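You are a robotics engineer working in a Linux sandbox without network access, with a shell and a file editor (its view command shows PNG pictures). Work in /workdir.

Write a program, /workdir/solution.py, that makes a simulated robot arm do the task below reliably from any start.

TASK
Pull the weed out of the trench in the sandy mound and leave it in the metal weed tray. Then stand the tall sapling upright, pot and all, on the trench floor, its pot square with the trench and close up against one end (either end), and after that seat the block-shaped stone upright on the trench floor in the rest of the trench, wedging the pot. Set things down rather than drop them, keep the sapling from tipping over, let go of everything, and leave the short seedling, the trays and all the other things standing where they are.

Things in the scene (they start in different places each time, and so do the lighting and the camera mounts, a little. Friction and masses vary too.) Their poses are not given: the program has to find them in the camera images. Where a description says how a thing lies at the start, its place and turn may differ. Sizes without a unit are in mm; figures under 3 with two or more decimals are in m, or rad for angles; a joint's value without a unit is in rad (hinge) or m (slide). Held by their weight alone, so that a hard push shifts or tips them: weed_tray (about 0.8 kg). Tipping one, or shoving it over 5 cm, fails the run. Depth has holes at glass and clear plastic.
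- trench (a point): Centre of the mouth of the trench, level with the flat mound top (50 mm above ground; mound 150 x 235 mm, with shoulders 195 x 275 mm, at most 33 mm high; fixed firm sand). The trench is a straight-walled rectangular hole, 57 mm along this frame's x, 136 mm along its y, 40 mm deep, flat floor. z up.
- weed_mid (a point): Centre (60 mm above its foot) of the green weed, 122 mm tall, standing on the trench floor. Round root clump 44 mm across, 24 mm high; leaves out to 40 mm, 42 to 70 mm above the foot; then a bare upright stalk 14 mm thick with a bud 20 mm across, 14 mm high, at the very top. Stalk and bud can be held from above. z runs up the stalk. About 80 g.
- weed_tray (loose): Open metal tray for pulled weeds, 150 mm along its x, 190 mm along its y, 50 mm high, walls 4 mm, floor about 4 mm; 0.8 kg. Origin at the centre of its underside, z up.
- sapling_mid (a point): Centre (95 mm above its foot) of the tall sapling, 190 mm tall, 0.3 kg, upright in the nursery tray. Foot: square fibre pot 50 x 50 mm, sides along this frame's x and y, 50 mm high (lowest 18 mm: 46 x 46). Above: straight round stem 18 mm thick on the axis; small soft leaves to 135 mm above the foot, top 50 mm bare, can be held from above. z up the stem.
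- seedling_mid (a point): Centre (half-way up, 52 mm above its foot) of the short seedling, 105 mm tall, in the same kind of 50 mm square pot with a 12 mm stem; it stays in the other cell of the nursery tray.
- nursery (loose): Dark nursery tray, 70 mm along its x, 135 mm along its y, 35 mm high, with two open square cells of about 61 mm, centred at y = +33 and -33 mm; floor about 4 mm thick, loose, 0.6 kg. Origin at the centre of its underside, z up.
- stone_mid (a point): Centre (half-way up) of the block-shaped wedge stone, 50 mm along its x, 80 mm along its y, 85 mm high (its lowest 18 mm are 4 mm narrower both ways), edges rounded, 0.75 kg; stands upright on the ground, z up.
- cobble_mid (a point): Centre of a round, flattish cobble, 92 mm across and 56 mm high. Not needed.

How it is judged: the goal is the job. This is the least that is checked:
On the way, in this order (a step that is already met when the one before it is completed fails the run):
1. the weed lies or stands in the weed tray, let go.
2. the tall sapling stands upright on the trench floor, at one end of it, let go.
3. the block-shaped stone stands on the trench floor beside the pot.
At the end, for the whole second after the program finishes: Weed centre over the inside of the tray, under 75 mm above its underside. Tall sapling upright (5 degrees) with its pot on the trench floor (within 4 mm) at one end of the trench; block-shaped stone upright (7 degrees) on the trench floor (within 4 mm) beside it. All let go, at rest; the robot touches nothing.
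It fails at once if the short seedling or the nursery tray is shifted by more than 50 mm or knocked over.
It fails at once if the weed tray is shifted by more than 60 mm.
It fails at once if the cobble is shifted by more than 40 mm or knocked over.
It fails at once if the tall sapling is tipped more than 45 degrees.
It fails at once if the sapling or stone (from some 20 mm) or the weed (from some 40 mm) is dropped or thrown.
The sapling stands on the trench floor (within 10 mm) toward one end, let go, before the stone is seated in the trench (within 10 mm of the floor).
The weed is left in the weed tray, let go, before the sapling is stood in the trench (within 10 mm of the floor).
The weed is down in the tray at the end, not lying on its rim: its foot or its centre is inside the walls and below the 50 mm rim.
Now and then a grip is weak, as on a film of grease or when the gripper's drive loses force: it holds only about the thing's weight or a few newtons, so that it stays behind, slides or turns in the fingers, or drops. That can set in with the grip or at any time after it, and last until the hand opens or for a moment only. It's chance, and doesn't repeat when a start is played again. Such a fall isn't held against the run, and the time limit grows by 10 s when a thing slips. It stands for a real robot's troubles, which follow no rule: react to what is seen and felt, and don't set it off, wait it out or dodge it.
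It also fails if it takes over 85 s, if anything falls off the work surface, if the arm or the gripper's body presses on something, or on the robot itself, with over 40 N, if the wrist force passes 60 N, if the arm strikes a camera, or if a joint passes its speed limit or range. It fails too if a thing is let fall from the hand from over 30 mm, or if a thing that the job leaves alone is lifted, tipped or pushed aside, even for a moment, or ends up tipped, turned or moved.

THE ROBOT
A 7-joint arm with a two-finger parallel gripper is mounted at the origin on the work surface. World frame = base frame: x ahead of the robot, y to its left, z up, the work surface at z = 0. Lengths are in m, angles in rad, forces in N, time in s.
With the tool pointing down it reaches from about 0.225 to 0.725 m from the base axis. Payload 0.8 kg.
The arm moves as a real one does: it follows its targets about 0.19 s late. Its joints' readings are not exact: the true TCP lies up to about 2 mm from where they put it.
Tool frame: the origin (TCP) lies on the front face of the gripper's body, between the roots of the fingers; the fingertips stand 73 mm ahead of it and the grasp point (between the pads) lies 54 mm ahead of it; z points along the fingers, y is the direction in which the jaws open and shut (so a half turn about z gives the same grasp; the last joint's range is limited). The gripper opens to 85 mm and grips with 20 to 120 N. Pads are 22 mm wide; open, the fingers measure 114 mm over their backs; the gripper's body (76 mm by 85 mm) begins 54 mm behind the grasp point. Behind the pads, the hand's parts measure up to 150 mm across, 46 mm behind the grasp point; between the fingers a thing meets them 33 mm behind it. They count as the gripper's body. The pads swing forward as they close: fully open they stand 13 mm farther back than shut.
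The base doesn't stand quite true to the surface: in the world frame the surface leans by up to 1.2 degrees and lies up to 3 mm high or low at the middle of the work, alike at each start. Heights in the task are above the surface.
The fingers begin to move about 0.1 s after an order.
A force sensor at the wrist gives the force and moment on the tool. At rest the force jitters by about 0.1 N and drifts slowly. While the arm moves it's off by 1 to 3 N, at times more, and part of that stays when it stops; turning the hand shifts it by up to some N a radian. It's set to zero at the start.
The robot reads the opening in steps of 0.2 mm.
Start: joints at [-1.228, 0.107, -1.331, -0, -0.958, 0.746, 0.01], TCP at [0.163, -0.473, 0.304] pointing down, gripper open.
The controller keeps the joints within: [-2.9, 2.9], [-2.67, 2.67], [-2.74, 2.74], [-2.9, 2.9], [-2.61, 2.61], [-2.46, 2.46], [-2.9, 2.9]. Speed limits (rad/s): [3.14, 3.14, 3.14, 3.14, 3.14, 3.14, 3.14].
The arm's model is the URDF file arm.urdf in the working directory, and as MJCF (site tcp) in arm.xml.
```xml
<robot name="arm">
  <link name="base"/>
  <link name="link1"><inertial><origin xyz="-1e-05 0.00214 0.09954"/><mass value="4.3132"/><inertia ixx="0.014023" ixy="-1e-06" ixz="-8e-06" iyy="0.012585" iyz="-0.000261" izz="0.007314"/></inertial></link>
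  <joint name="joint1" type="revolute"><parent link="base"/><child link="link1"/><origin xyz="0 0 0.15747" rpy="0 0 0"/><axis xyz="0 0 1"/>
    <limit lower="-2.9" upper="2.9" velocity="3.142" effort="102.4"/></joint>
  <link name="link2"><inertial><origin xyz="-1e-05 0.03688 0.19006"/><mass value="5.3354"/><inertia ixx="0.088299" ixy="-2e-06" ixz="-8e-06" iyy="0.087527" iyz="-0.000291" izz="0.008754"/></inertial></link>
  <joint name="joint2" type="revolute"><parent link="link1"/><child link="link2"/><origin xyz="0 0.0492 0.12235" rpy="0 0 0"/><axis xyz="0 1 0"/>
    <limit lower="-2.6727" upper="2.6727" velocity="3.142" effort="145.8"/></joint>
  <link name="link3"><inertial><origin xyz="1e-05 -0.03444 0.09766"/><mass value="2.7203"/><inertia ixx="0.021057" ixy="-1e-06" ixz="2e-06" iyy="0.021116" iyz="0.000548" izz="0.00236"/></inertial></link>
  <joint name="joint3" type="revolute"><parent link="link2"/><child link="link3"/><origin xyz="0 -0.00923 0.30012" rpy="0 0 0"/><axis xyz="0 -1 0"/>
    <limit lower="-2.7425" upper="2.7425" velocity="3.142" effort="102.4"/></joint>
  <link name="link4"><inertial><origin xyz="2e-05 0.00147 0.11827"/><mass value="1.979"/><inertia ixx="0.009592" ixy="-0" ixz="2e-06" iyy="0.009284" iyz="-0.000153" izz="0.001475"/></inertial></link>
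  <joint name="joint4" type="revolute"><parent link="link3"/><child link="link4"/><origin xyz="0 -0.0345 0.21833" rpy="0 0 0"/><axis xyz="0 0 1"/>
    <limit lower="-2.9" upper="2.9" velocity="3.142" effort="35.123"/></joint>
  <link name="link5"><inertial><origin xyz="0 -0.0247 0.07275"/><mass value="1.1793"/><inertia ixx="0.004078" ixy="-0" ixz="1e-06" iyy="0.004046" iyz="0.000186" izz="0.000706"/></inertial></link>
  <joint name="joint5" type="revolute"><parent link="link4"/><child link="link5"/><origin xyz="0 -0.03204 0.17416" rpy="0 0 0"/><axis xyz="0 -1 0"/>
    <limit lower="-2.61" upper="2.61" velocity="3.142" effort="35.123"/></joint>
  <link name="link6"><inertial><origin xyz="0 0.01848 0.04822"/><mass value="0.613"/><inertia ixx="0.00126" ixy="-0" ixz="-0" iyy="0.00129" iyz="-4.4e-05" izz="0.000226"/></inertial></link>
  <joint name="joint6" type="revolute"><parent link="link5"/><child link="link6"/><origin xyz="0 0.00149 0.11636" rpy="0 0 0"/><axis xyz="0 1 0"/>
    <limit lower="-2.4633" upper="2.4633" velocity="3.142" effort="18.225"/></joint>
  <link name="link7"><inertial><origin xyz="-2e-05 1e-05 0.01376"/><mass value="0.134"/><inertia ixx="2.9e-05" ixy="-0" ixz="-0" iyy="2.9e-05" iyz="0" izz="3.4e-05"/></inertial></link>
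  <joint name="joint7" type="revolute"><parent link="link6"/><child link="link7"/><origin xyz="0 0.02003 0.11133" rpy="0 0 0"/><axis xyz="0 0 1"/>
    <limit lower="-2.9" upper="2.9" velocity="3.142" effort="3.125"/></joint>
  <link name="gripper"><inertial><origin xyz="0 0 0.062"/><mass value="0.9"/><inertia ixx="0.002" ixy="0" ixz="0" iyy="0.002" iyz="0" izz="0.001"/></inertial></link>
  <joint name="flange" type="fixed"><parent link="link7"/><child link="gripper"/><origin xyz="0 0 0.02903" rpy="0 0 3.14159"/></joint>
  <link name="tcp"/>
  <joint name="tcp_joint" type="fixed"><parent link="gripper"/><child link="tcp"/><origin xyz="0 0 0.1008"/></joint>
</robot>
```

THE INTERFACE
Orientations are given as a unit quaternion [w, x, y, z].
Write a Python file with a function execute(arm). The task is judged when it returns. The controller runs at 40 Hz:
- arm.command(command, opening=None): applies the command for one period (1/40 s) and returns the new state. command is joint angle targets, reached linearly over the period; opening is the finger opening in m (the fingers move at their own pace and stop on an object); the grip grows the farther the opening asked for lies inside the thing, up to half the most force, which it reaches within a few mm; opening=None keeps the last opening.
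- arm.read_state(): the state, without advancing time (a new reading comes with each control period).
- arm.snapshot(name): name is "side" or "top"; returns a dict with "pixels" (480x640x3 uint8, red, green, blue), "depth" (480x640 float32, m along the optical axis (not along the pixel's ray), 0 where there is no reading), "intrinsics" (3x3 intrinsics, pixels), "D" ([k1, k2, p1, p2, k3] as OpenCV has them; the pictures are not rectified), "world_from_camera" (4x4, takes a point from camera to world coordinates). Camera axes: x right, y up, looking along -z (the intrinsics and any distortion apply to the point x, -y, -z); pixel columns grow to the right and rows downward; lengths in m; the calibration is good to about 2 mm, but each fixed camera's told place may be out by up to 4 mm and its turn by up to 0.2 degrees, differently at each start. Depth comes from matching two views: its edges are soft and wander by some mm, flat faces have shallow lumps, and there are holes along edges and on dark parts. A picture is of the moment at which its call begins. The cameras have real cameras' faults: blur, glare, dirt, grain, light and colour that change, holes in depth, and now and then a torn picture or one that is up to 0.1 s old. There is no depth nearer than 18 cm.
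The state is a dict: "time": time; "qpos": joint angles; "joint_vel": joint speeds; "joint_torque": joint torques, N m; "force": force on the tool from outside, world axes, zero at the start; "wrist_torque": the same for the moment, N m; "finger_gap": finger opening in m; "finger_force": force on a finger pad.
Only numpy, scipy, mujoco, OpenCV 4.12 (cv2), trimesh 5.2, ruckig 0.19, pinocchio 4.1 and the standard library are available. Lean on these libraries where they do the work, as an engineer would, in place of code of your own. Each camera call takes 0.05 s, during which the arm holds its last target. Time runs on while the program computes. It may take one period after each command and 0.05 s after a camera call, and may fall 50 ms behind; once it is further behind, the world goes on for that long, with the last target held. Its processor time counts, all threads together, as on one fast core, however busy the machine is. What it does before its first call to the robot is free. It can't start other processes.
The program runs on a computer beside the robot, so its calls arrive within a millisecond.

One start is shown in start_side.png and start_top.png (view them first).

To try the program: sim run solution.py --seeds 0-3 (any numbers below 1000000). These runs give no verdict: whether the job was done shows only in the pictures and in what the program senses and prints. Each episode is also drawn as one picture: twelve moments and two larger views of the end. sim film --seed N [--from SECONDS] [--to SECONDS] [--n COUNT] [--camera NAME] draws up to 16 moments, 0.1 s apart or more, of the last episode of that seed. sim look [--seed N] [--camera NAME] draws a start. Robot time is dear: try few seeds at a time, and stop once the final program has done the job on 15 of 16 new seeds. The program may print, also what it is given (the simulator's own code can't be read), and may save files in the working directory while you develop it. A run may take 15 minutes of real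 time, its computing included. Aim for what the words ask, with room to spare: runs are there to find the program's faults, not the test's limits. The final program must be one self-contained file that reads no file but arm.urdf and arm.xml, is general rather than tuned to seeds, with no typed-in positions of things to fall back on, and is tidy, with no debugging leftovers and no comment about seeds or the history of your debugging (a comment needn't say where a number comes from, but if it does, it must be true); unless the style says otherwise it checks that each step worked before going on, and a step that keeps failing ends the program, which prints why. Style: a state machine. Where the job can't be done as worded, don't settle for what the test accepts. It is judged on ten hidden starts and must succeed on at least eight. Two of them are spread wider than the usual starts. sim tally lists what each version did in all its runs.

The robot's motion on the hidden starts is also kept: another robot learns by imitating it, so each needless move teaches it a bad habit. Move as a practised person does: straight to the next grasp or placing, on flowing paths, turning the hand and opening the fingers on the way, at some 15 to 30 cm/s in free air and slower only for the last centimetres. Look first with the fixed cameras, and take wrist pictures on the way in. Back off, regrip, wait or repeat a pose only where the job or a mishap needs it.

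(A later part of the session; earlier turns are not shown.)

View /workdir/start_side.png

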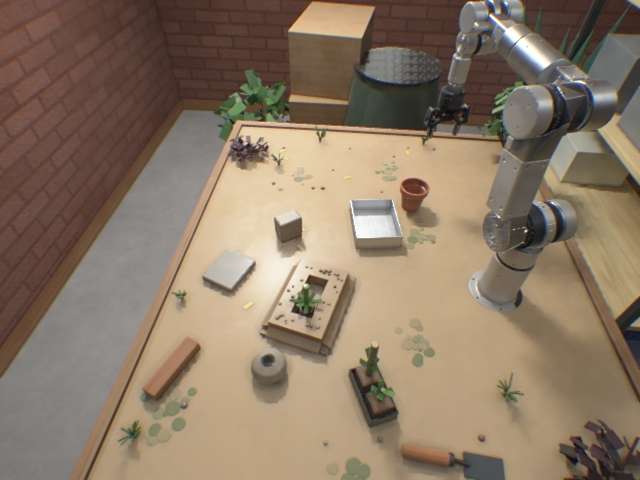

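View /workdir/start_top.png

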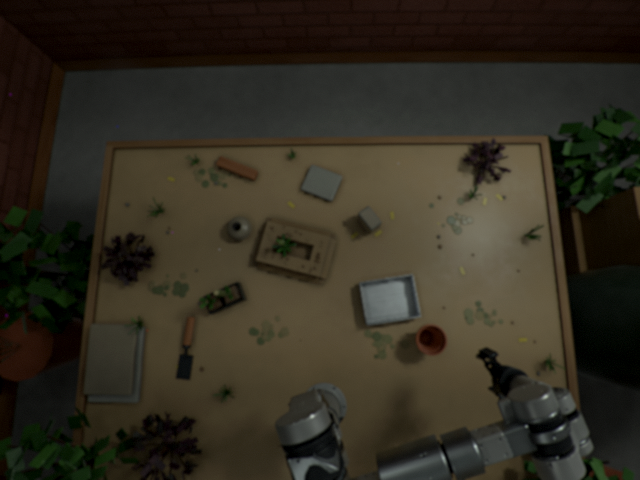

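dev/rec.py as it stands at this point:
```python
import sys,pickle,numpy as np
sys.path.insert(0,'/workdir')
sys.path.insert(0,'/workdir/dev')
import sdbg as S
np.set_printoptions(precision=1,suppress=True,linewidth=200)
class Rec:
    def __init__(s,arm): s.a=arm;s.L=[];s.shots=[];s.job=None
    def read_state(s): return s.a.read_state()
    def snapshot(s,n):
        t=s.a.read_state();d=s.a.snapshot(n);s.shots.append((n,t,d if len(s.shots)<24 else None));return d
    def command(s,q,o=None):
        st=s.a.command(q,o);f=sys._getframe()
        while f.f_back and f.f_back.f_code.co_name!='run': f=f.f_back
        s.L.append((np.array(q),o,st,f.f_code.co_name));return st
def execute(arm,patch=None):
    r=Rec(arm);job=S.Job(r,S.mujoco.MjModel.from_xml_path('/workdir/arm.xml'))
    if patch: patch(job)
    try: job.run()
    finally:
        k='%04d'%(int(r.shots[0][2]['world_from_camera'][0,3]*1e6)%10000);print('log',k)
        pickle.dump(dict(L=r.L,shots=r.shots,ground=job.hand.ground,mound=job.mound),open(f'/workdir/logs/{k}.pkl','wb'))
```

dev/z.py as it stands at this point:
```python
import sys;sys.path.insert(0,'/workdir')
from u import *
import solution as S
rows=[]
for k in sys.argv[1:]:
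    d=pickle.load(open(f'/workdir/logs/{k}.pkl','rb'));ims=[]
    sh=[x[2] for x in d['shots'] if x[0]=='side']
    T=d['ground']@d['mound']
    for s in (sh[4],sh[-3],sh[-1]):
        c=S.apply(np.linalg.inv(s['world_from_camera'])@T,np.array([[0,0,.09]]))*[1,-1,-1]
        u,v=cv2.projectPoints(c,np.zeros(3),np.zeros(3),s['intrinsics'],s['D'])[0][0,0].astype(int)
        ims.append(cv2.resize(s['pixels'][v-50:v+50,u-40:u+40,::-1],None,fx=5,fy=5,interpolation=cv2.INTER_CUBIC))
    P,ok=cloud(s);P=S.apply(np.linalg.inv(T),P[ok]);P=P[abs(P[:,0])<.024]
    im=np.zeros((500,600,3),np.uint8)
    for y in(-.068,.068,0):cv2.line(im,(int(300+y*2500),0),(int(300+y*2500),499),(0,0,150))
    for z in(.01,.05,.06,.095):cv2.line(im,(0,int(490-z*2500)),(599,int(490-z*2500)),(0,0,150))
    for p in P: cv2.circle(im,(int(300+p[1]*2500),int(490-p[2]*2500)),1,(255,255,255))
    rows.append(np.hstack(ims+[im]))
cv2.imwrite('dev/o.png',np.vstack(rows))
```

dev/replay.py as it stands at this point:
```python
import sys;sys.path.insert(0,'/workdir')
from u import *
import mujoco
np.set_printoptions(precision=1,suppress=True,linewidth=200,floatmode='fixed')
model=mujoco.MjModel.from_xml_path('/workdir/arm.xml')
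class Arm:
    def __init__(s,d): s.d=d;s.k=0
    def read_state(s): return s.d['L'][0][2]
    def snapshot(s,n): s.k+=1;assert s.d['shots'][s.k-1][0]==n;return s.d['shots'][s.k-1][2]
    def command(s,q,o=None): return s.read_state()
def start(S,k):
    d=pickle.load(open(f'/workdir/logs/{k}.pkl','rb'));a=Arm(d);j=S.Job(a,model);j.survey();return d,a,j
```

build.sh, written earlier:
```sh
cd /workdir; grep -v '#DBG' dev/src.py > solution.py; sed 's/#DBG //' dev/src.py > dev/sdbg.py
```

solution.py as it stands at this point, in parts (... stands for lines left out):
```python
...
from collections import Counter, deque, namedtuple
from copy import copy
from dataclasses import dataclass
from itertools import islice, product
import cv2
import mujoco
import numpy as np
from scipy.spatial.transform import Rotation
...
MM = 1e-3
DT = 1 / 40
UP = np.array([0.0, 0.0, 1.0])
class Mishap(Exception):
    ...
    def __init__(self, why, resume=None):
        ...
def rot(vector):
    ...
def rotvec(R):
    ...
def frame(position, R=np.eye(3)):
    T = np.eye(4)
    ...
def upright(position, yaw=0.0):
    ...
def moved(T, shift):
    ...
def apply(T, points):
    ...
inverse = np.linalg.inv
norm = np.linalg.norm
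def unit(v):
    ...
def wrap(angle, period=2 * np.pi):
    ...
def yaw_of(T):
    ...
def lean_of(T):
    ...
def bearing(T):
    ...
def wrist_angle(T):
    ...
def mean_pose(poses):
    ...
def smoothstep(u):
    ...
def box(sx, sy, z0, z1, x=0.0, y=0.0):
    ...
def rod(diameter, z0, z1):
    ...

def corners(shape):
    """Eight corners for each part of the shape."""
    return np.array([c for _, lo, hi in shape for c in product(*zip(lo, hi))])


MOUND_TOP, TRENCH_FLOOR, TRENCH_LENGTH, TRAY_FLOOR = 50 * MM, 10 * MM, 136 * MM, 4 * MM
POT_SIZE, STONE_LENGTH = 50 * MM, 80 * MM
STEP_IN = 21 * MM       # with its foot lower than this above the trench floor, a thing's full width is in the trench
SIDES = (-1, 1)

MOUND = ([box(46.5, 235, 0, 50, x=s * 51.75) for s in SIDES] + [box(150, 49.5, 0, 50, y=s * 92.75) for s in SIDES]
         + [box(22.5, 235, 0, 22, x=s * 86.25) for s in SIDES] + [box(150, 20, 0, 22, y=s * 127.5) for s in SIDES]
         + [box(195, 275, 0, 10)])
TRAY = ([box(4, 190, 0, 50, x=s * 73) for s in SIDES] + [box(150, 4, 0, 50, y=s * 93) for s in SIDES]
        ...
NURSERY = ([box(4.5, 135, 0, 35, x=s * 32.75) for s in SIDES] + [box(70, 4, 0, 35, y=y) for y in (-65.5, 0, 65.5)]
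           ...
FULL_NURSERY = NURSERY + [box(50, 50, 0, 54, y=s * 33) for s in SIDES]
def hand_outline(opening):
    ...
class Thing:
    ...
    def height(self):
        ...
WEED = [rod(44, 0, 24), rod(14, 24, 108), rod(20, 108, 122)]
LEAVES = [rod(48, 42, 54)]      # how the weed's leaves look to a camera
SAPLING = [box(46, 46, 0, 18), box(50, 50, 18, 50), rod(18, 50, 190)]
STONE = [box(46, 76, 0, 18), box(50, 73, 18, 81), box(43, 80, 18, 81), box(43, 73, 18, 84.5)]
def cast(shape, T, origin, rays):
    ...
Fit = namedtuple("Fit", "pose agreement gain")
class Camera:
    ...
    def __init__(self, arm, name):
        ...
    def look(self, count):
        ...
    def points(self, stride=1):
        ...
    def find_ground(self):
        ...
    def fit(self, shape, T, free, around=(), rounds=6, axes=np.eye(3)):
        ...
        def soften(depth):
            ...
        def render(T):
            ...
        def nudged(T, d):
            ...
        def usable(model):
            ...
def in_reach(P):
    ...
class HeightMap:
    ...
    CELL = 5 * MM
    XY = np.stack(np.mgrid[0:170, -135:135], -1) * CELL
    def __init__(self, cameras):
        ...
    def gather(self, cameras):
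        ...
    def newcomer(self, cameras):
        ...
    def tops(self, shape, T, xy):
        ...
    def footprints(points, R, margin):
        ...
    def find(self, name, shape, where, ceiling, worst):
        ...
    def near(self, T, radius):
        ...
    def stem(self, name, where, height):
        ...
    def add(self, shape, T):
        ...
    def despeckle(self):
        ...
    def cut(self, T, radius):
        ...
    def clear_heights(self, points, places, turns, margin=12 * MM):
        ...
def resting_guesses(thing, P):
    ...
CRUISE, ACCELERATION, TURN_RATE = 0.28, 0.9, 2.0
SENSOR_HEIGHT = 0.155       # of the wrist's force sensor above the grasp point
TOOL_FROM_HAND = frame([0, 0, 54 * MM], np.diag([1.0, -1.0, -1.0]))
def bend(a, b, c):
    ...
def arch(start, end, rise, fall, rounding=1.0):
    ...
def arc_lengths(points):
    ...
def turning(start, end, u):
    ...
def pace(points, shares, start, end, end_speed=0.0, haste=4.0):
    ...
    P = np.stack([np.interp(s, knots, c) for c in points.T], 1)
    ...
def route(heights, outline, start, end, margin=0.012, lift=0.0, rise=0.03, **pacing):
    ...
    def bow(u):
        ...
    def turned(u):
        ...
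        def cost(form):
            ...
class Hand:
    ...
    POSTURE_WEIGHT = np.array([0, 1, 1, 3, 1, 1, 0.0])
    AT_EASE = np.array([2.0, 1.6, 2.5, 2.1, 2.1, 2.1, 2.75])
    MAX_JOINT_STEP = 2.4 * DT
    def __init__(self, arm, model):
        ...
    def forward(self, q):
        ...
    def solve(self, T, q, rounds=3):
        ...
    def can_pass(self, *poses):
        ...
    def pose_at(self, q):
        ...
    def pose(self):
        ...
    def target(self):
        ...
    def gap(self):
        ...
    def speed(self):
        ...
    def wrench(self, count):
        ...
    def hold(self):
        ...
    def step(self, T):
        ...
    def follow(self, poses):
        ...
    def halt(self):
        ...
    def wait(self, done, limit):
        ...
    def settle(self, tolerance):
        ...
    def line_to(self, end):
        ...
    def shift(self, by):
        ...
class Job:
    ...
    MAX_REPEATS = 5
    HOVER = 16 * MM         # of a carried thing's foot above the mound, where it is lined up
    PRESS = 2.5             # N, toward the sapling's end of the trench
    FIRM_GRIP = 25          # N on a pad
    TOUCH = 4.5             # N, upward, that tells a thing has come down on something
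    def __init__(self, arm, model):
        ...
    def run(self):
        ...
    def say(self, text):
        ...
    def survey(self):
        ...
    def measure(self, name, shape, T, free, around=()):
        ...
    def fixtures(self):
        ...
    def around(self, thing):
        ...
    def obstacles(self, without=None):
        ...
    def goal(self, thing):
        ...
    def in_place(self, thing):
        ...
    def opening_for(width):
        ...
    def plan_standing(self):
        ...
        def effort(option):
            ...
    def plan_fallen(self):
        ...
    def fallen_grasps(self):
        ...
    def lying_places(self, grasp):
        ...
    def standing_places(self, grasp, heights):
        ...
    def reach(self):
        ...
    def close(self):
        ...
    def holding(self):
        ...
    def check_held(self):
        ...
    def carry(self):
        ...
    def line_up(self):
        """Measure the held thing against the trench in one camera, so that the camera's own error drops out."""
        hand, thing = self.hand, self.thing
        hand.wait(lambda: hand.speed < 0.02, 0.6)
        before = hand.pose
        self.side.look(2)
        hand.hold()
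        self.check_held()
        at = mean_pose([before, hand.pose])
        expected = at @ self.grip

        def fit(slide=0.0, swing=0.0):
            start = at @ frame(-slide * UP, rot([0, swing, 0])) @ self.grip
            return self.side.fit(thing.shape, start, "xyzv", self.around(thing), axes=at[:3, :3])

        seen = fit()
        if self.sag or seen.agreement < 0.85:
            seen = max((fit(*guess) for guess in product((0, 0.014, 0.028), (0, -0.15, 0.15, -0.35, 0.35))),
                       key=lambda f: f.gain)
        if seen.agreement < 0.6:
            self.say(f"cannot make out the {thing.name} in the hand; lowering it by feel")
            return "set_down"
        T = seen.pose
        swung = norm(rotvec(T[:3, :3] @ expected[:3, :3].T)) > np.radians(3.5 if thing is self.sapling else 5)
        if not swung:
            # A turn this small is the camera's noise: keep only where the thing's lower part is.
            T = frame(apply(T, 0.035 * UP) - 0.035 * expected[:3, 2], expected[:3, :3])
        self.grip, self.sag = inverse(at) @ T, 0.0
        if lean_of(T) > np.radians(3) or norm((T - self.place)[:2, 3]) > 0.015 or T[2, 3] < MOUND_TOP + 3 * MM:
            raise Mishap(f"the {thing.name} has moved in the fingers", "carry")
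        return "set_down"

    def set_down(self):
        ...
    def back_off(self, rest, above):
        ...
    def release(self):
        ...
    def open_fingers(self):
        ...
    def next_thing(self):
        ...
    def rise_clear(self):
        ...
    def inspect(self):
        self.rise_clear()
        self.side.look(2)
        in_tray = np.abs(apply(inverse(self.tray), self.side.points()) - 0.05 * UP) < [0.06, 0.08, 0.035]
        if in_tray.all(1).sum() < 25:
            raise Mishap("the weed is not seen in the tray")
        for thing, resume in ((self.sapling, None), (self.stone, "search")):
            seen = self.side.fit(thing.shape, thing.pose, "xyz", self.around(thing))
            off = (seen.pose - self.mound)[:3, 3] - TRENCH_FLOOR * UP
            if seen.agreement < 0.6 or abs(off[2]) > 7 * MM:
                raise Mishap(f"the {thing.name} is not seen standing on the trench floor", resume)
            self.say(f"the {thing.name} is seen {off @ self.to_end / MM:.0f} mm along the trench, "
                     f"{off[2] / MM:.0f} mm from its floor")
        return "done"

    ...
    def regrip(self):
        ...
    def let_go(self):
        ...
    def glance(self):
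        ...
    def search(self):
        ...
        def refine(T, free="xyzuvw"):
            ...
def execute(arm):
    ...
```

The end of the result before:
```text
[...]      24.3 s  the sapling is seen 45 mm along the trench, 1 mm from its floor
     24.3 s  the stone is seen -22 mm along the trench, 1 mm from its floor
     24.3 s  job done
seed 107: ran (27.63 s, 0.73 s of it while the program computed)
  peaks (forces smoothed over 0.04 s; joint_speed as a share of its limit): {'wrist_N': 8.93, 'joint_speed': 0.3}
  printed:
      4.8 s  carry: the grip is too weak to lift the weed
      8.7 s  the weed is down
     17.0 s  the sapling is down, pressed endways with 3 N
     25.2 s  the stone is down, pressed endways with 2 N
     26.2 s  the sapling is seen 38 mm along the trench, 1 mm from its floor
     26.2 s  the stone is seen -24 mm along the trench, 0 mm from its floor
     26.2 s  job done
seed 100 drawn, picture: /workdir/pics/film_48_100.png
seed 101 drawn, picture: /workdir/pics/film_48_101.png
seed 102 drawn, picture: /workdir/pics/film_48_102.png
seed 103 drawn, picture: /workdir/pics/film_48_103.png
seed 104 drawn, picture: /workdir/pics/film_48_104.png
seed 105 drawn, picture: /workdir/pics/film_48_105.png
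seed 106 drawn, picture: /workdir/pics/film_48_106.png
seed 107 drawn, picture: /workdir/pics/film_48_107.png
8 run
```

```bash
cd /workdir; sim run dev/rec.py --seeds 103-103; sim run dev/rec.py --seeds 105-105; python dev/z.py $(ls -t logs | head -2 | cut -c1-4)
```

View /workdir/dev/o.png

```text
seed 103: ran (25.05 s, 0.72 s of it while the program computed)
  peaks (forces smoothed over 0.04 s; joint_speed as a share of its limit): {'wrist_N': 10.6, 'joint_speed': 0.6}
  printed:
    weed down -0.8 slid -0.6 [ 0.2 -0.7  5.6] 7.45
      7.5 s  the weed is down
    sapling [1.3 3.2 1.4] 0.92 [ 0.1 -0.6  0. ]
    sapling down 0.6 slid 4.6 [-0.7  2.9  5. ] 16.1
     16.1 s  the sapling is down, pressed endways with 3 N
    stone [-2.3 -1.1  2. ] 0.93 [1.7 0.4 0. ]
    stone down 1.7 slid 2.8 [-0.4  2.1  6. ] 22.6
     22.6 s  the stone is down, pressed endways with 2 N
    sapling [ 4.1 -2.3  7.4] 0.88
     23.6 s  inspect: the sapling is not seen standing on the trench floor
     23.6 s  giving up: the sapling is not seen standing on the trench floor
    log 7239
seed 103 drawn, picture: /workdir/pics/film_49_103.png
1 run
seed 105: ran (29.28 s, 0.68 s of it while the program computed)
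  peaks (forces smoothed over 0.04 s; joint_speed as a share of its limit): {'wrist_N': 8.54, 'joint_speed': 0.53}
  printed:
    weed down -0.8 slid 0.7 [ 0.4 -0.9  4.6] 7.6583
      7.7 s  the weed is down
    sapling [3.  2.3 2.1] 0.96 [ 0.  -0.1  0. ]
    sapling down 1.3 slid 4.3 [-0.1 -3.1  4.9] 16.3583
     16.4 s  the sapling is down, pressed endways with 3 N
    stone [-0.9  3.5  2.1] 0.94 [4.4 0.  0. ]
    stone down 23.0 slid 0.3 [0.1 1.5 6.1] 22.1333
    edge [-21.9 -33.8   0. ] [-1.7  1.5 12.5]
     22.8 s  set_down: the stone came down 23 mm above the trench floor
    stone [-1.   1.5 -0.1] 0.89 [2.8 0.  0. ]
    stone down 22.7 slid 0.1 [-0.2  0.9  5. ] 24.0333
    edge [-21.9 -36.5   0. ] [-2.3  0.3 12.1]
     24.7 s  set_down: the stone came down 23 mm above the trench floor
    stone [ 0.3 -0.8  0.1] 0.92 [1.6 0.  0. ]
    stone down 1.3 slid 3.3 [-1.4 -3.6  4.7] 26.8333
     26.8 s  the stone is down, pressed endways with 4 N
    sapling [0.6 4.3 1.1] 0.96
     27.9 s  the sapling is seen 44 mm along the trench, 1 mm from its floor
    stone [3.5 6.5 1.8] 0.93
     27.9 s  the stone is seen -19 mm along the trench, 2 mm from its floor
     27.9 s  job done
    log 3205
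seed 105 drawn, picture: /workdir/pics/film_50_105.png
1 run
```

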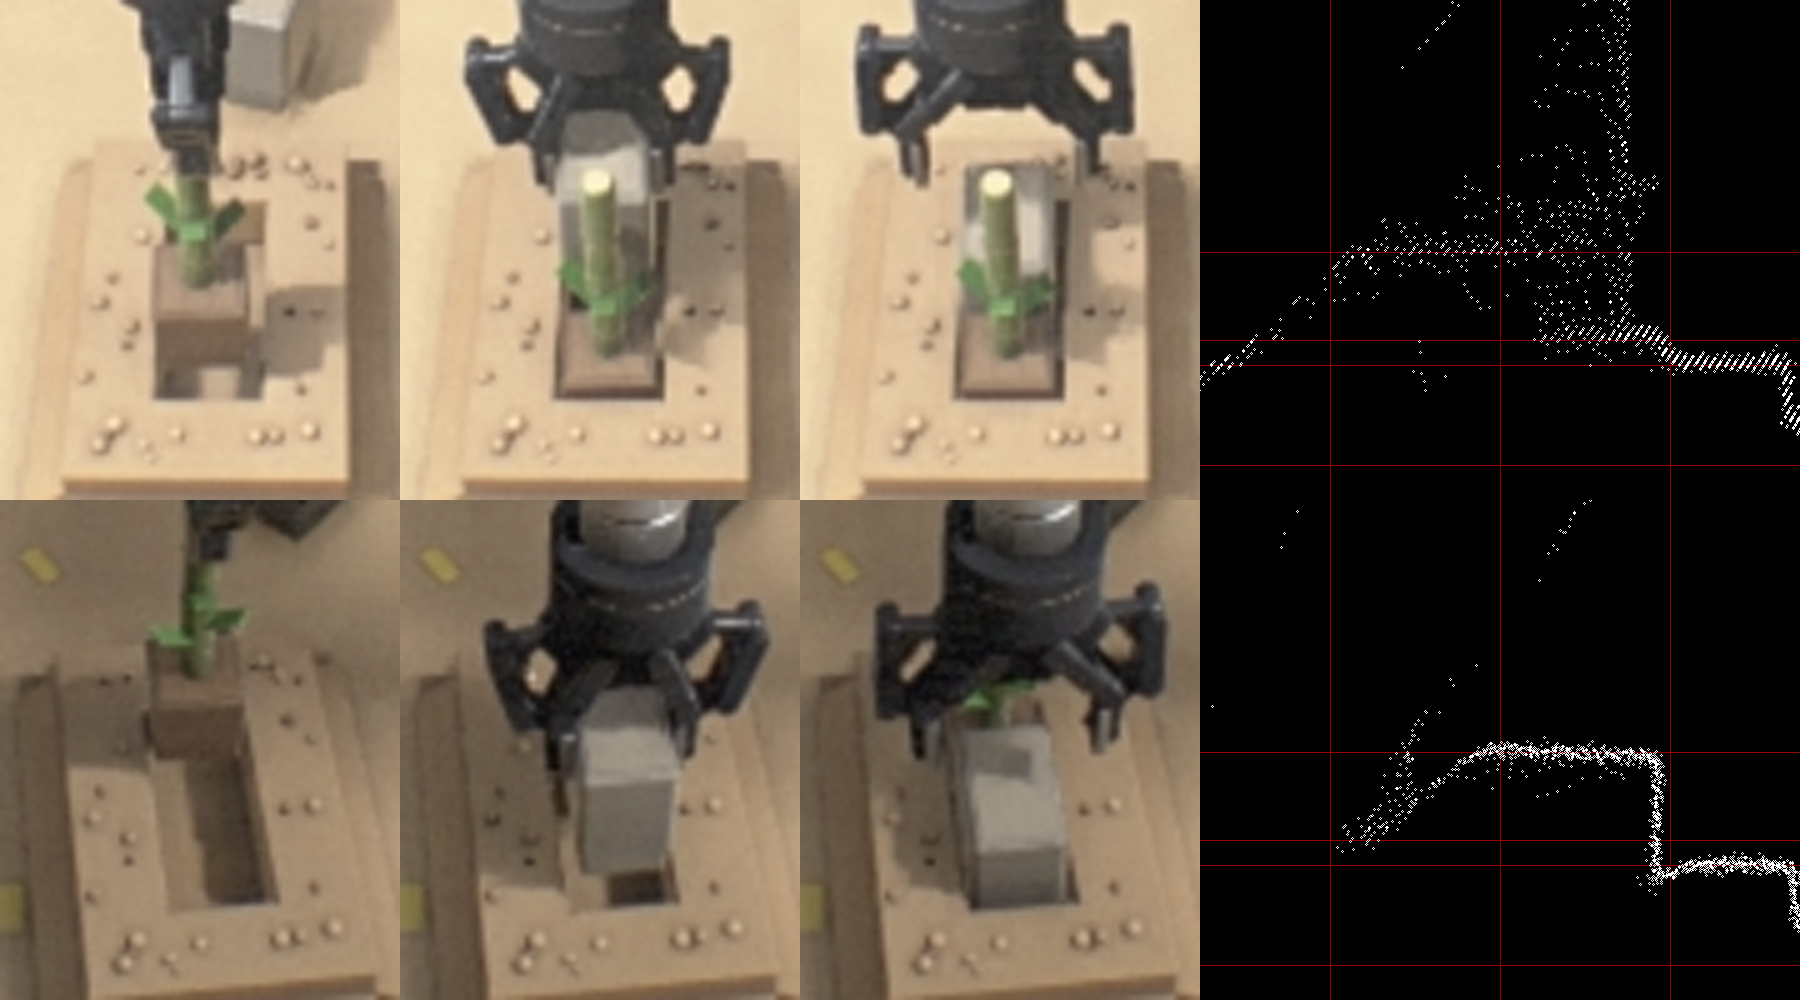

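```bash
cd /workdir; cat > dev/t13.py <<'E'
from replay import *
import sdbg as S,os
from sdbg import box
R=[]
for f in sorted(os.listdir('/workdir/logs')):
    try: d,a,j=start(S,f[:4])
    except Exception as e: continue
    L=d['L'];rel=[i for i in range(1,len(L)) if L[i][3]=='release' and L[i-1][3]=='set_down' and L[i-1][2]['finger_gap']>.04]
    if not rel: continue
    e=rel[-1]-1;b=e
    while L[b][3]!='line_up': b-=1
    while L[b][3] in('line_up','set_down','back_off'): b-=1
    idx=[k for k,s in enumerate(d['shots']) if s[1]['time']>L[b][2]['time']][:2]
    if d['shots'][idx[1]][2] is None: continue
    a.k=idx[0];j.side.look(2);H=j.hand.pose_at(d['shots'][idx[1]][1]['qpos']);C=j.hand.pose_at(L[e][2]['qpos'])
    press=-(L[e][2]['force']-L[b+8][2]['force'])@j.to_end
    true=S.moved(j.mound,j.to_end*(-.022+.0003*press)+.01*S.UP+(H-C)[:3,3])
    j.sapling.pose=S.moved(j.goal(j.sapling),.0035*j.to_end);j.weed.pose=j.goal(j.weed);ar=j.around(j.stone)
    E=S.frame(H[:3,3]-.0675*S.UP,j.mound[:3,:3]);Y=j.mound[:3,1]
    fing=[([box(22,14,-16,20,y=s*32) for s in(-1,1)]+[box(36,22,18,46,y=s*42) for s in(-1,1)]+[box(70,75,40,150)],H)]
    lv=[([S.rod(40,85,110)],j.sapling.pose)]
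    o=[]
    for fr,x in(('xyzv',[]),('xyz',[]),('xy',[]),('xyz',fing),('xy',fing),('xyzv',fing)):
        T=j.side.fit(S.STONE,E,fr,ar+x,axes=H[:3,:3]).pose;o.append((S.apply(T,.035*S.UP)-true[:3,3])@Y*1e3)
        if fr=='xyzv': o.append(np.degrees(S.lean_of(T)))
    front=j.to_end@Y>0;R.append([front]+o)
    print(f[:4],front,'%.1f'%press,np.array(o),'blind %.1f z %.1f'%((E-true)[:3,3]@Y*1e3,(E-true)[2,3]*1e3))
R=np.array(R)
for v in(1,0): print(v,R[R[:,0]==v,1:].mean(0),R[R[:,0]==v,1:].std(0))
E
python dev/t13.py
```

```text
0978 False 2.9 [ 0.4  0.8  0.5 -0.0  0.5  0.0  0.3  0.4] blind -0.2 z -1.5
1277 True 2.9 [-1.8  1.2 -1.6 -1.4 -1.4 -1.4 -0.3  1.9] blind 0.8 z 0.7
3205 True 2.0 [4.1 3.6 3.3 3.4 3.0 3.3 5.8 8.6] blind 0.5 z -0.5
4384 True 6.1 [-1.3  1.7 -1.6 -1.5 -1.3 -1.2 -0.4  3.4] blind -1.3 z -0.5
4546 True 3.6 [0.3 2.0 0.8 1.0 1.0 1.2 0.8 1.2] blind -5.0 z -0.4
6225 False 3.2 [2.3 2.8 2.0 1.7 1.9 1.7 2.0 1.7] blind 0.2 z 0.2
6596 True 2.8 [0.3 1.4 0.1 0.2 0.1 0.4 0.4 1.3] blind 3.0 z 2.2
6988 False 2.5 [1.1 0.3 1.1 1.2 0.9 1.1 0.9 0.1] blind 5.7 z 2.6
7239 False 1.5 [0.6 1.8 0.5 0.3 0.4 0.3 0.5 1.6] blind 1.2 z 0.1
8913 True 2.7 [ 1.7  0.4  1.7  1.6  1.9  1.5  5.9 10.8] blind 2.1 z 1.1
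9704 True 5.6 [-1.0  2.0 -0.6 -0.7 -0.4 -0.4 -0.7  1.5] blind -0.4 z 2.2
9991 True 1.5 [ 1.6  0.8  1.2  1.2  1.6  1.4  8.2 13.8] blind 3.7 z 2.8
1 [0.5 1.6 0.4 0.5 0.6 0.6 2.4 5.3] [1.8 0.9 1.6 1.6 1.5 1.5 3.3 4.7]
0 [1.1 1.4 1.0 0.8 0.9 0.8 1.0 0.9] [0.7 1.0 0.6 0.7 0.6 0.7 0.7 0.7]
```

```bash
cd /workdir; python - <<'E'
s=open('dev/src.py').read()
def rep(a,b):
    global s
    assert a in s,a
    s=s.replace(a,b)
a=s.index("        swung = norm(");b=s.index("        #DBG print(thing.name, (T - expected)")
s=s[:a]+'''        noise = 3.5 if thing is self.sapling else 5 if self.sag or self.dodge.any() else 8
        if norm(rotvec(T[:3, :3] @ expected[:3, :3].T)) < np.radians(noise):
            # So small a turn may be the camera's noise, and the position is surer without it.
            unturned = frame(apply(T, 0.05 * UP) - 0.05 * expected[:3, 2], expected[:3, :3])
            T = self.side.fit(thing.shape, unturned, "xyz", self.around(thing), rounds=3).pose
'''+s[b:]
rep('''        for thing, resume in ((self.sapling, None), (self.stone, "search")):
            seen = self.side.fit(thing.shape, thing.pose, "xyz", self.around(thing))''','''        # The stone can hide the pot, so the sapling's height is left as it was felt.
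        for thing, free, resume in ((self.sapling, "xy", None), (self.stone, "xyz", "search")):
            seen = self.side.fit(thing.shape, thing.pose, free, self.around(thing))''')
rep('''            self.say(f"the {thing.name} is seen {off @ self.to_end / MM:.0f} mm along the trench, "
                     f"{off[2] / MM:.0f} mm from its floor")''','''            self.say(f"the {thing.name} is seen standing {off @ self.to_end / MM:.0f} mm from the trench's middle")''')
rep("POT_SIZE, STONE_LENGTH = 50 * MM, 80 * MM","POT_SIZE = 50 * MM")
assert "STONE_LENGTH" not in s
open('dev/src.py','w').write(s)
E
sh dev/build.sh; awk 'length>120{print FILENAME": "FNR}' solution.py; sim run solution.py --seeds 200-215 | grep -v drawn | sed 's/(forces smoothed.*limit)//'
```

```text
seed 200: ran (27.27 s, 0.75 s of it while the program computed)
  peaks : {'wrist_N': 11.77, 'joint_speed': 0.48}
  printed:
      7.8 s  the weed is down
     16.4 s  the sapling is down, pressed endways with 2 N
     22.4 s  set_down: the stone came down 33 mm above the trench floor
     24.8 s  the stone is down, pressed endways with 3 N
     25.9 s  the sapling is seen standing 40 mm from the trench's middle
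     25.9 s  the stone is seen standing -23 mm from the trench's middle
     25.9 s  job done
seed 201: ran (26.89 s, 0.69 s of it while the program computed)
  peaks : {'wrist_N': 8.01, 'joint_speed': 0.51}
  printed:
      8.1 s  the weed is down
     16.9 s  the sapling is down, pressed endways with 3 N
     24.4 s  the stone is down, pressed endways with 3 N
     25.5 s  the sapling is seen standing 44 mm from the trench's middle
     25.5 s  the stone is seen standing -22 mm from the trench's middle
     25.5 s  job done
seed 202: ran (25.28 s, 0.73 s of it while the program computed)
  peaks : {'wrist_N': 8.27, 'joint_speed': 0.5}
  printed:
      7.2 s  the weed is down
     15.4 s  the sapling is down, pressed endways with 3 N
     22.8 s  the stone is down, pressed endways with 2 N
     23.9 s  the sapling is seen standing 42 mm from the trench's middle
     23.9 s  the stone is seen standing -18 mm from the trench's middle
     23.9 s  job done
seed 203: ran (26.06 s, 0.78 s of it while the program computed)
  peaks : {'wrist_N': 11.19, 'joint_speed': 0.42}
  printed:
      7.9 s  the weed is down
     16.3 s  the sapling is down, pressed endways with 3 N
     23.6 s  the stone is down, pressed endways with 3 N
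     24.7 s  the sapling is seen standing 40 mm from the trench's middle
     24.7 s  the stone is seen standing -22 mm from the trench's middle
     24.7 s  job done
seed 204: ran (27.81 s, 0.66 s of it while the program computed)
  peaks : {'wrist_N': 10.52, 'joint_speed': 0.36}
  printed:
      4.8 s  carry: the grip is too weak to lift the weed
      8.7 s  the weed is down
     17.8 s  the sapling is down, pressed endways with 3 N
     25.4 s  the stone is down, pressed endways with 3 N
     26.4 s  the sapling is seen standing 43 mm from the trench's middle
     26.4 s  the stone is seen standing -22 mm from the trench's middle
     26.4 s  job done
seed 205: ran (27.52 s, 0.89 s of it while the program computed)
  peaks : {'wrist_N': 10.05, 'joint_speed': 0.51}
  printed:
      8.0 s  the weed is down
     17.7 s  the sapling is down, pressed endways with 3 N
     25.1 s  the stone is down, pressed endways with 3 N
     26.1 s  the sapling is seen standing 44 mm from the trench's middle
     26.1 s  the stone is seen standing -23 mm from the trench's middle
     26.1 s  job done
seed 206: ran (25.41 s, 0.71 s of it while the program computed)
  peaks : {'wrist_N': 10.96, 'joint_speed': 0.4}
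  printed:
      7.3 s  the weed is down
     15.6 s  the sapling is down, pressed endways with 3 N
     23.0 s  the stone is down, pressed endways with 4 N
     24.0 s  the sapling is seen standing 43 mm from the trench's middle
     24.0 s  the stone is seen standing -17 mm from the trench's middle
     24.0 s  job done
seed 207: ran (26.07 s, 0.72 s of it while the program computed)
  peaks : {'wrist_N': 11.6, 'joint_speed': 0.5}
  printed:
      7.4 s  the weed is down
     16.3 s  the sapling is down, pressed endways with 3 N
     23.6 s  the stone is down, pressed endways with 2 N
     24.7 s  the sapling is seen standing 43 mm from the trench's middle
     24.7 s  the stone is seen standing -21 mm from the trench's middle
     24.7 s  job done
seed 208: ran (26.36 s, 0.76 s of it while the program computed)
  peaks : {'wrist_N': 11.29, 'joint_speed': 0.36}
  printed:
      8.1 s  the weed is down
     16.5 s  the sapling is down, pressed endways with 4 N
     23.9 s  the stone is down, pressed endways with 4 N
     25.0 s  the sapling is seen standing 42 mm from the trench's middle
     25.0 s  the stone is seen standing -22 mm from the trench's middle
     25.0 s  job done
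seed 209: ran (25.61 s, 0.78 s of it while the program computed)
  peaks : {'wrist_N': 10.5, 'joint_speed': 0.46}
  printed:
      7.4 s  the weed is down
     15.7 s  the sapling is down, pressed endways with 3 N
     23.2 s  the stone is down, pressed endways with 3 N
     24.2 s  the sapling is seen standing 44 mm from the trench's middle
     24.2 s  the stone is seen standing -22 mm from the trench's middle
     24.2 s  job done
seed 210: ran (24.91 s, 0.71 s of it while the program computed)
  peaks : {'wrist_N': 8.79, 'joint_speed': 0.55}
  printed:
      7.0 s  the weed is down
     15.6 s  the sapling is down, pressed endways with 3 N
     22.5 s  the stone is down, pressed endways with 3 N
     23.5 s  the sapling is seen standing 43 mm from the trench's middle
     23.5 s  the stone is seen standing -23 mm from the trench's middle
     23.5 s  job done
seed 211: ran (25.17 s, 0.78 s of it while the program computed)
  peaks : {'wrist_N': 9.63, 'joint_speed': 0.35}
  printed:
      7.5 s  the weed is down
     15.7 s  the sapling is down, pressed endways with 4 N
     22.7 s  the stone is down, pressed endways with 4 N
     23.8 s  the sapling is seen standing 43 mm from the trench's middle
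     23.8 s  the stone is seen standing -22 mm from the trench's middle
     23.8 s  job done
seed 212: ran (25.52 s, 0.72 s of it while the program computed)
  peaks : {'wrist_N': 10.48, 'joint_speed': 0.53}
  printed:
      7.3 s  the weed is down
     16.0 s  the sapling is down, pressed endways with 3 N
     23.1 s  the stone is down, pressed endways with 2 N
     24.1 s  the sapling is seen standing 40 mm from the trench's middle
     24.1 s  the stone is seen standing -23 mm from the trench's middle
     24.1 s  job done
seed 213: ran (24.94 s, 0.92 s of it while the program computed)
  peaks : {'wrist_N': 9.56, 'joint_speed': 0.51}
  printed:
      7.5 s  the weed is down
     15.7 s  the sapling is down, pressed endways with 3 N
     22.5 s  the stone is down, pressed endways with 4 N
     23.5 s  the sapling is seen standing 43 mm from the trench's middle
     23.5 s  the stone is seen standing -22 mm from the trench's middle
     23.5 s  job done
seed 214: ran (24.96 s, 0.71 s of it while the program computed)
  peaks : {'wrist_N': 9.53, 'joint_speed': 0.37}
  printed:
      7.4 s  the weed is down
     15.8 s  the sapling is down, pressed endways with 3 N
     22.5 s  the stone is down, pressed endways with 3 N
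     23.6 s  the sapling is seen standing 41 mm from the trench's middle
     23.6 s  the stone is seen standing -23 mm from the trench's middle
     23.6 s  job done
seed 215: ran (25.12 s, 0.68 s of it while the program computed)
  peaks : {'wrist_N': 10.69, 'joint_speed': 0.52}
  printed:
      6.9 s  the weed is down
     15.7 s  the sapling is down, pressed endways with 3 N
     22.7 s  the stone is down, pressed endways with 2 N
     23.7 s  the sapling is seen standing 43 mm from the trench's middle
     23.7 s  the stone is seen standing -18 mm from the trench's middle
     23.7 s  job done
16 run
```

```bash
cd /workdir; python - <<'E'
import cv2,glob,numpy as np
ims=[]
for s in range(200,216):
    f=glob.glob(f'pics/film_*_{s}.png')[0];im=cv2.imread(f)[675+90:,600+150:600+450]
    im=cv2.resize(im,None,fx=1.5,fy=1.3,interpolation=cv2.INTER_CUBIC);cv2.putText(im,str(s),(5,25),0,.8,(0,0,255),2);ims.append(im)
cv2.imwrite('dev/o.png',np.vstack([np.hstack(ims[i:i+4]) for i in range(0,16,4)]))
E
sim tally | tail -25; grep -nE "DBG|seed|/workdir|print\(" solution.py
```

View /workdir/dev/o.png

```text
versions 1-3: 23 runs
version 4, dev/rec.py: 2 runs, on seeds 10-11; peak wrist force 10 N, highest fall 0 mm, largest shift of a thing to be left alone 1 mm
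version 5, dev/iA.py: 2 runs, on seeds 0-1; peak wrist force 52 N, highest fall 68 mm, largest shift of a thing to be left alone 5 mm
version 6, dev/iB.py: 2 runs, on seeds 2-3; peak wrist force 11 N, highest fall 125 mm, largest shift of a thing to be left alone 0 mm
version 7, dev/iC.py: 2 runs, on seeds 4-5; peak wrist force 10 N, highest fall 31 mm, largest shift of a thing to be left alone 1 mm
version 8, dev/iA.py: 1 runs, on seeds 0; peak wrist force 12 N, highest fall 50 mm, largest shift of a thing to be left alone 0 mm
version 9, dev/iB.py: 2 runs, on seeds 6-7; peak wrist force 11 N, highest fall 138 mm, largest shift of a thing to be left alone 0 mm
version 10, dev/iB.py: 2 runs, on seeds 6-7; peak wrist force 9 N, highest fall 89 mm, largest shift of a thing to be left alone 0 mm
version 11, dev/iD.py: 2 runs, on seeds 8-9; peak wrist force 11 N, highest fall 0 mm, largest shift of a thing to be left alone 0 mm
version 12, dev/iE.py: 2 runs, on seeds 12-13; peak wrist force 10 N, highest fall 0 mm, largest shift of a thing to be left alone 0 mm
version 13, solution.py: 8 runs, on seeds 100-107; peak wrist force 11 N, highest fall 0 mm, largest shift of a thing to be left alone 1 mm
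version 14, dev/rec.py: 2 runs, on seeds 103,105; peak wrist force 11 N, highest fall 0 mm, largest shift of a thing to be left alone 0 mm
version 15, solution.py as it stands: 16 runs, on seeds 200-215; peak wrist force 12 N, highest fall 0 mm, largest shift of a thing to be left alone 0 mm
661:        print(f"{self.hand.state['time']:5.1f} s  {text}")
```

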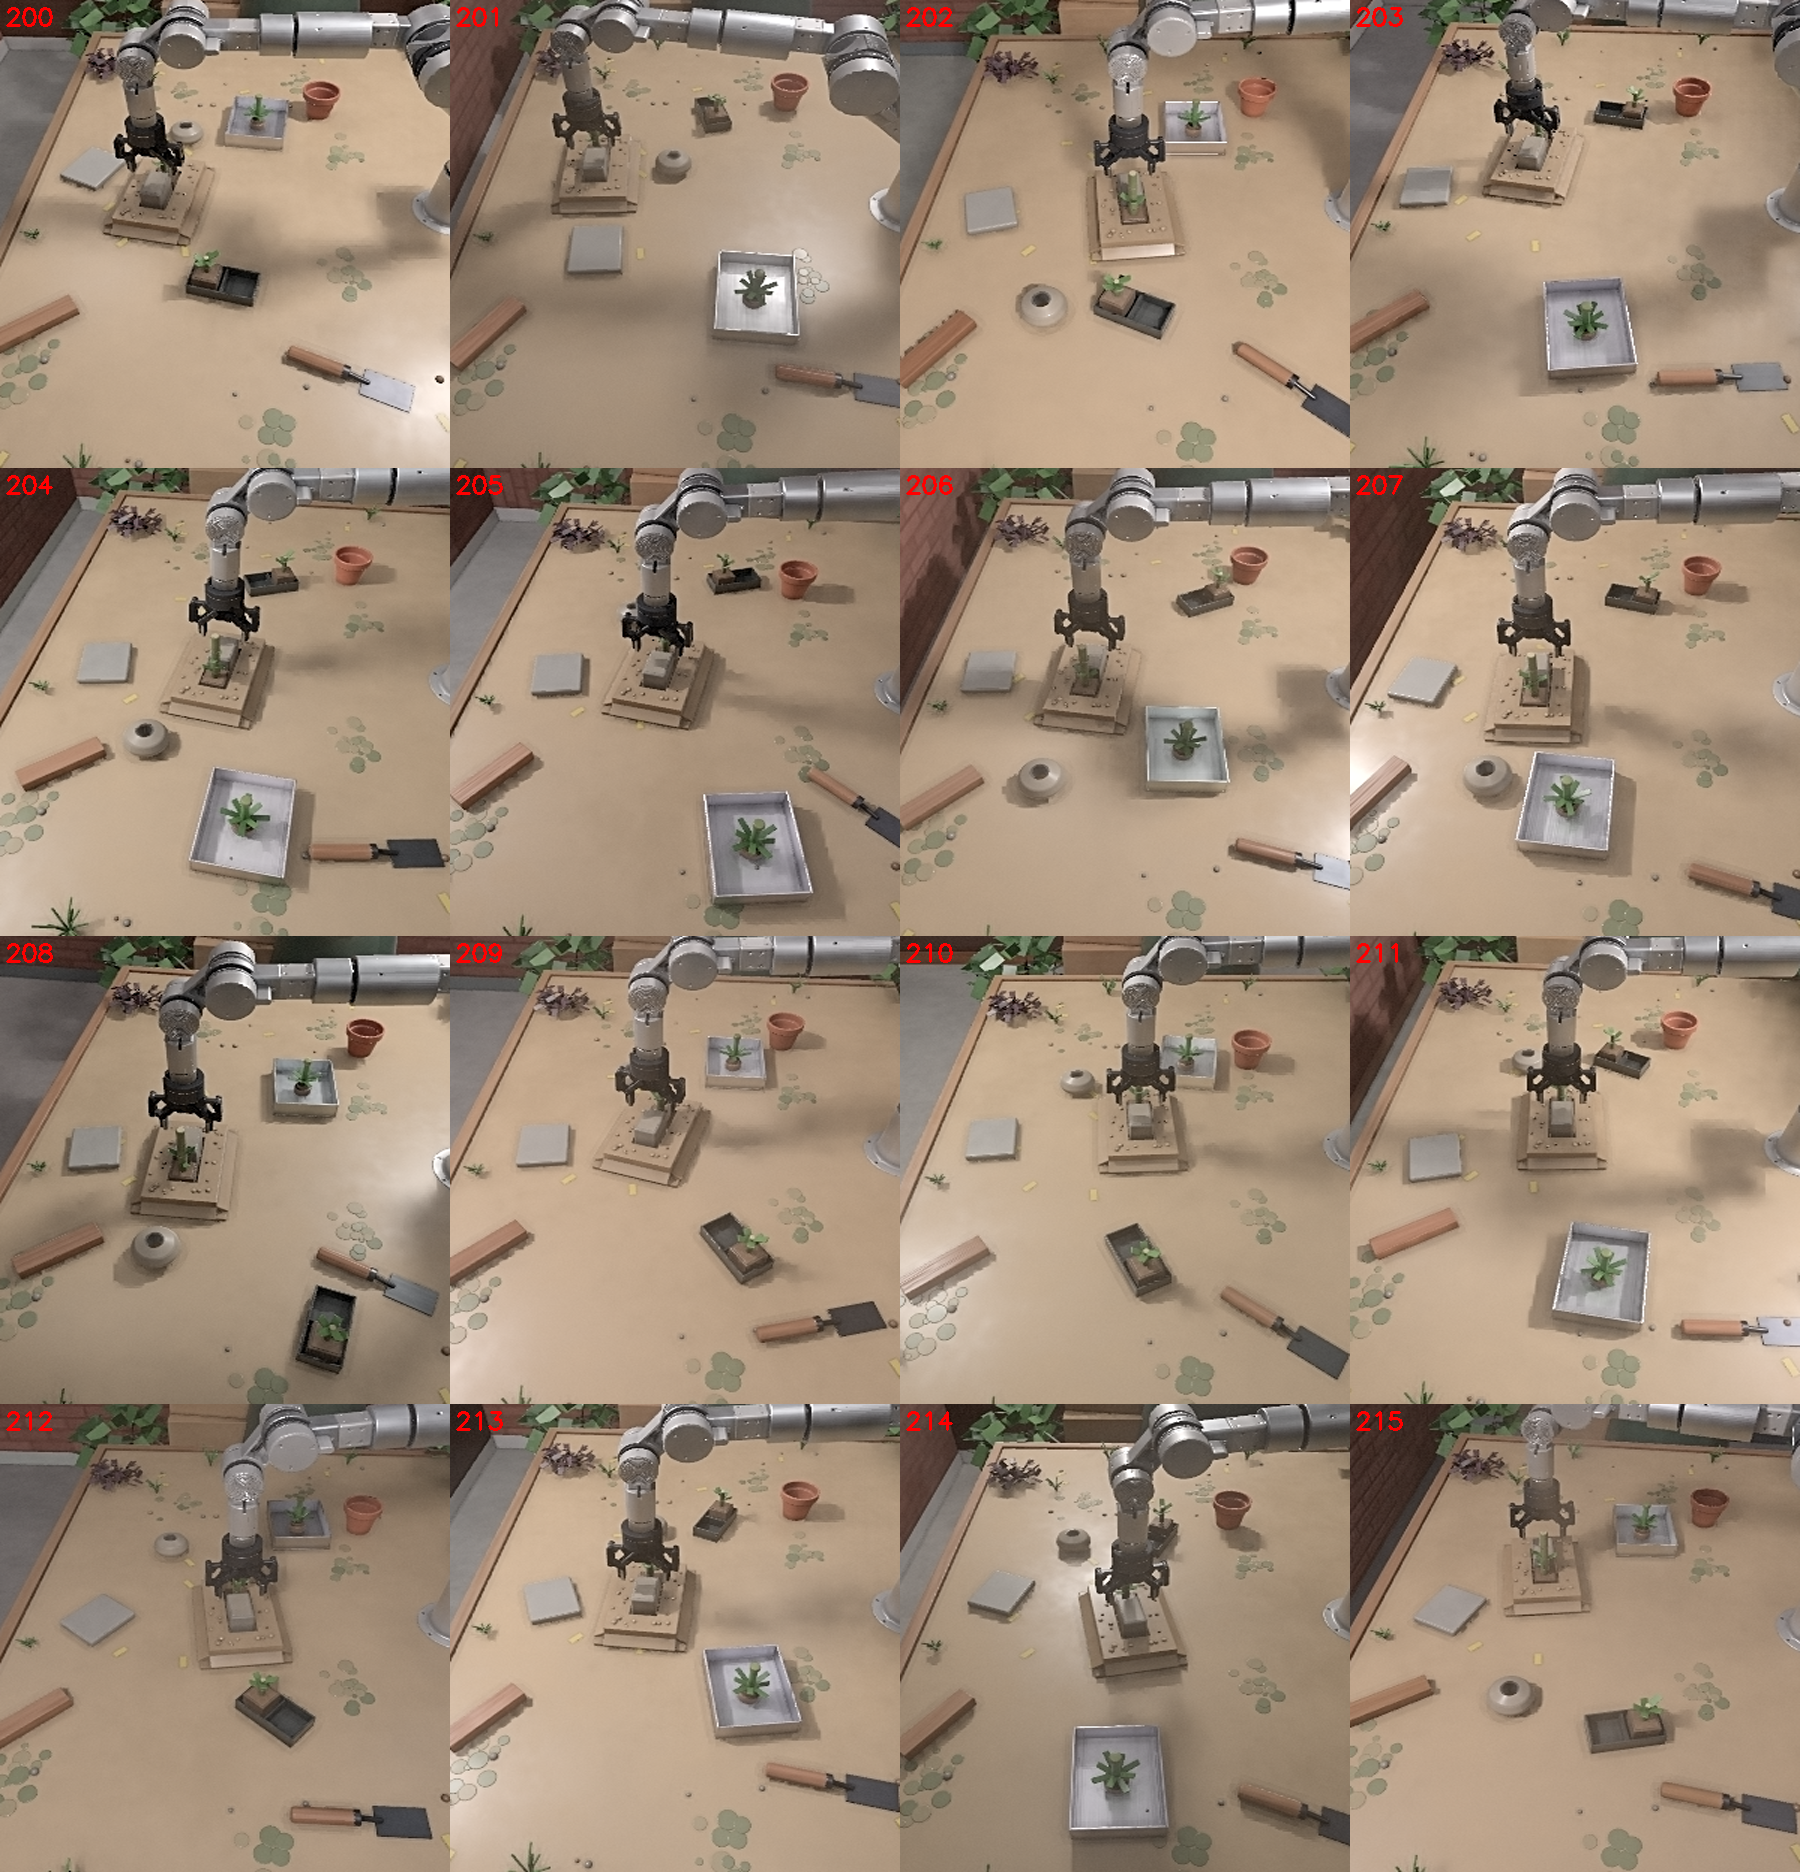

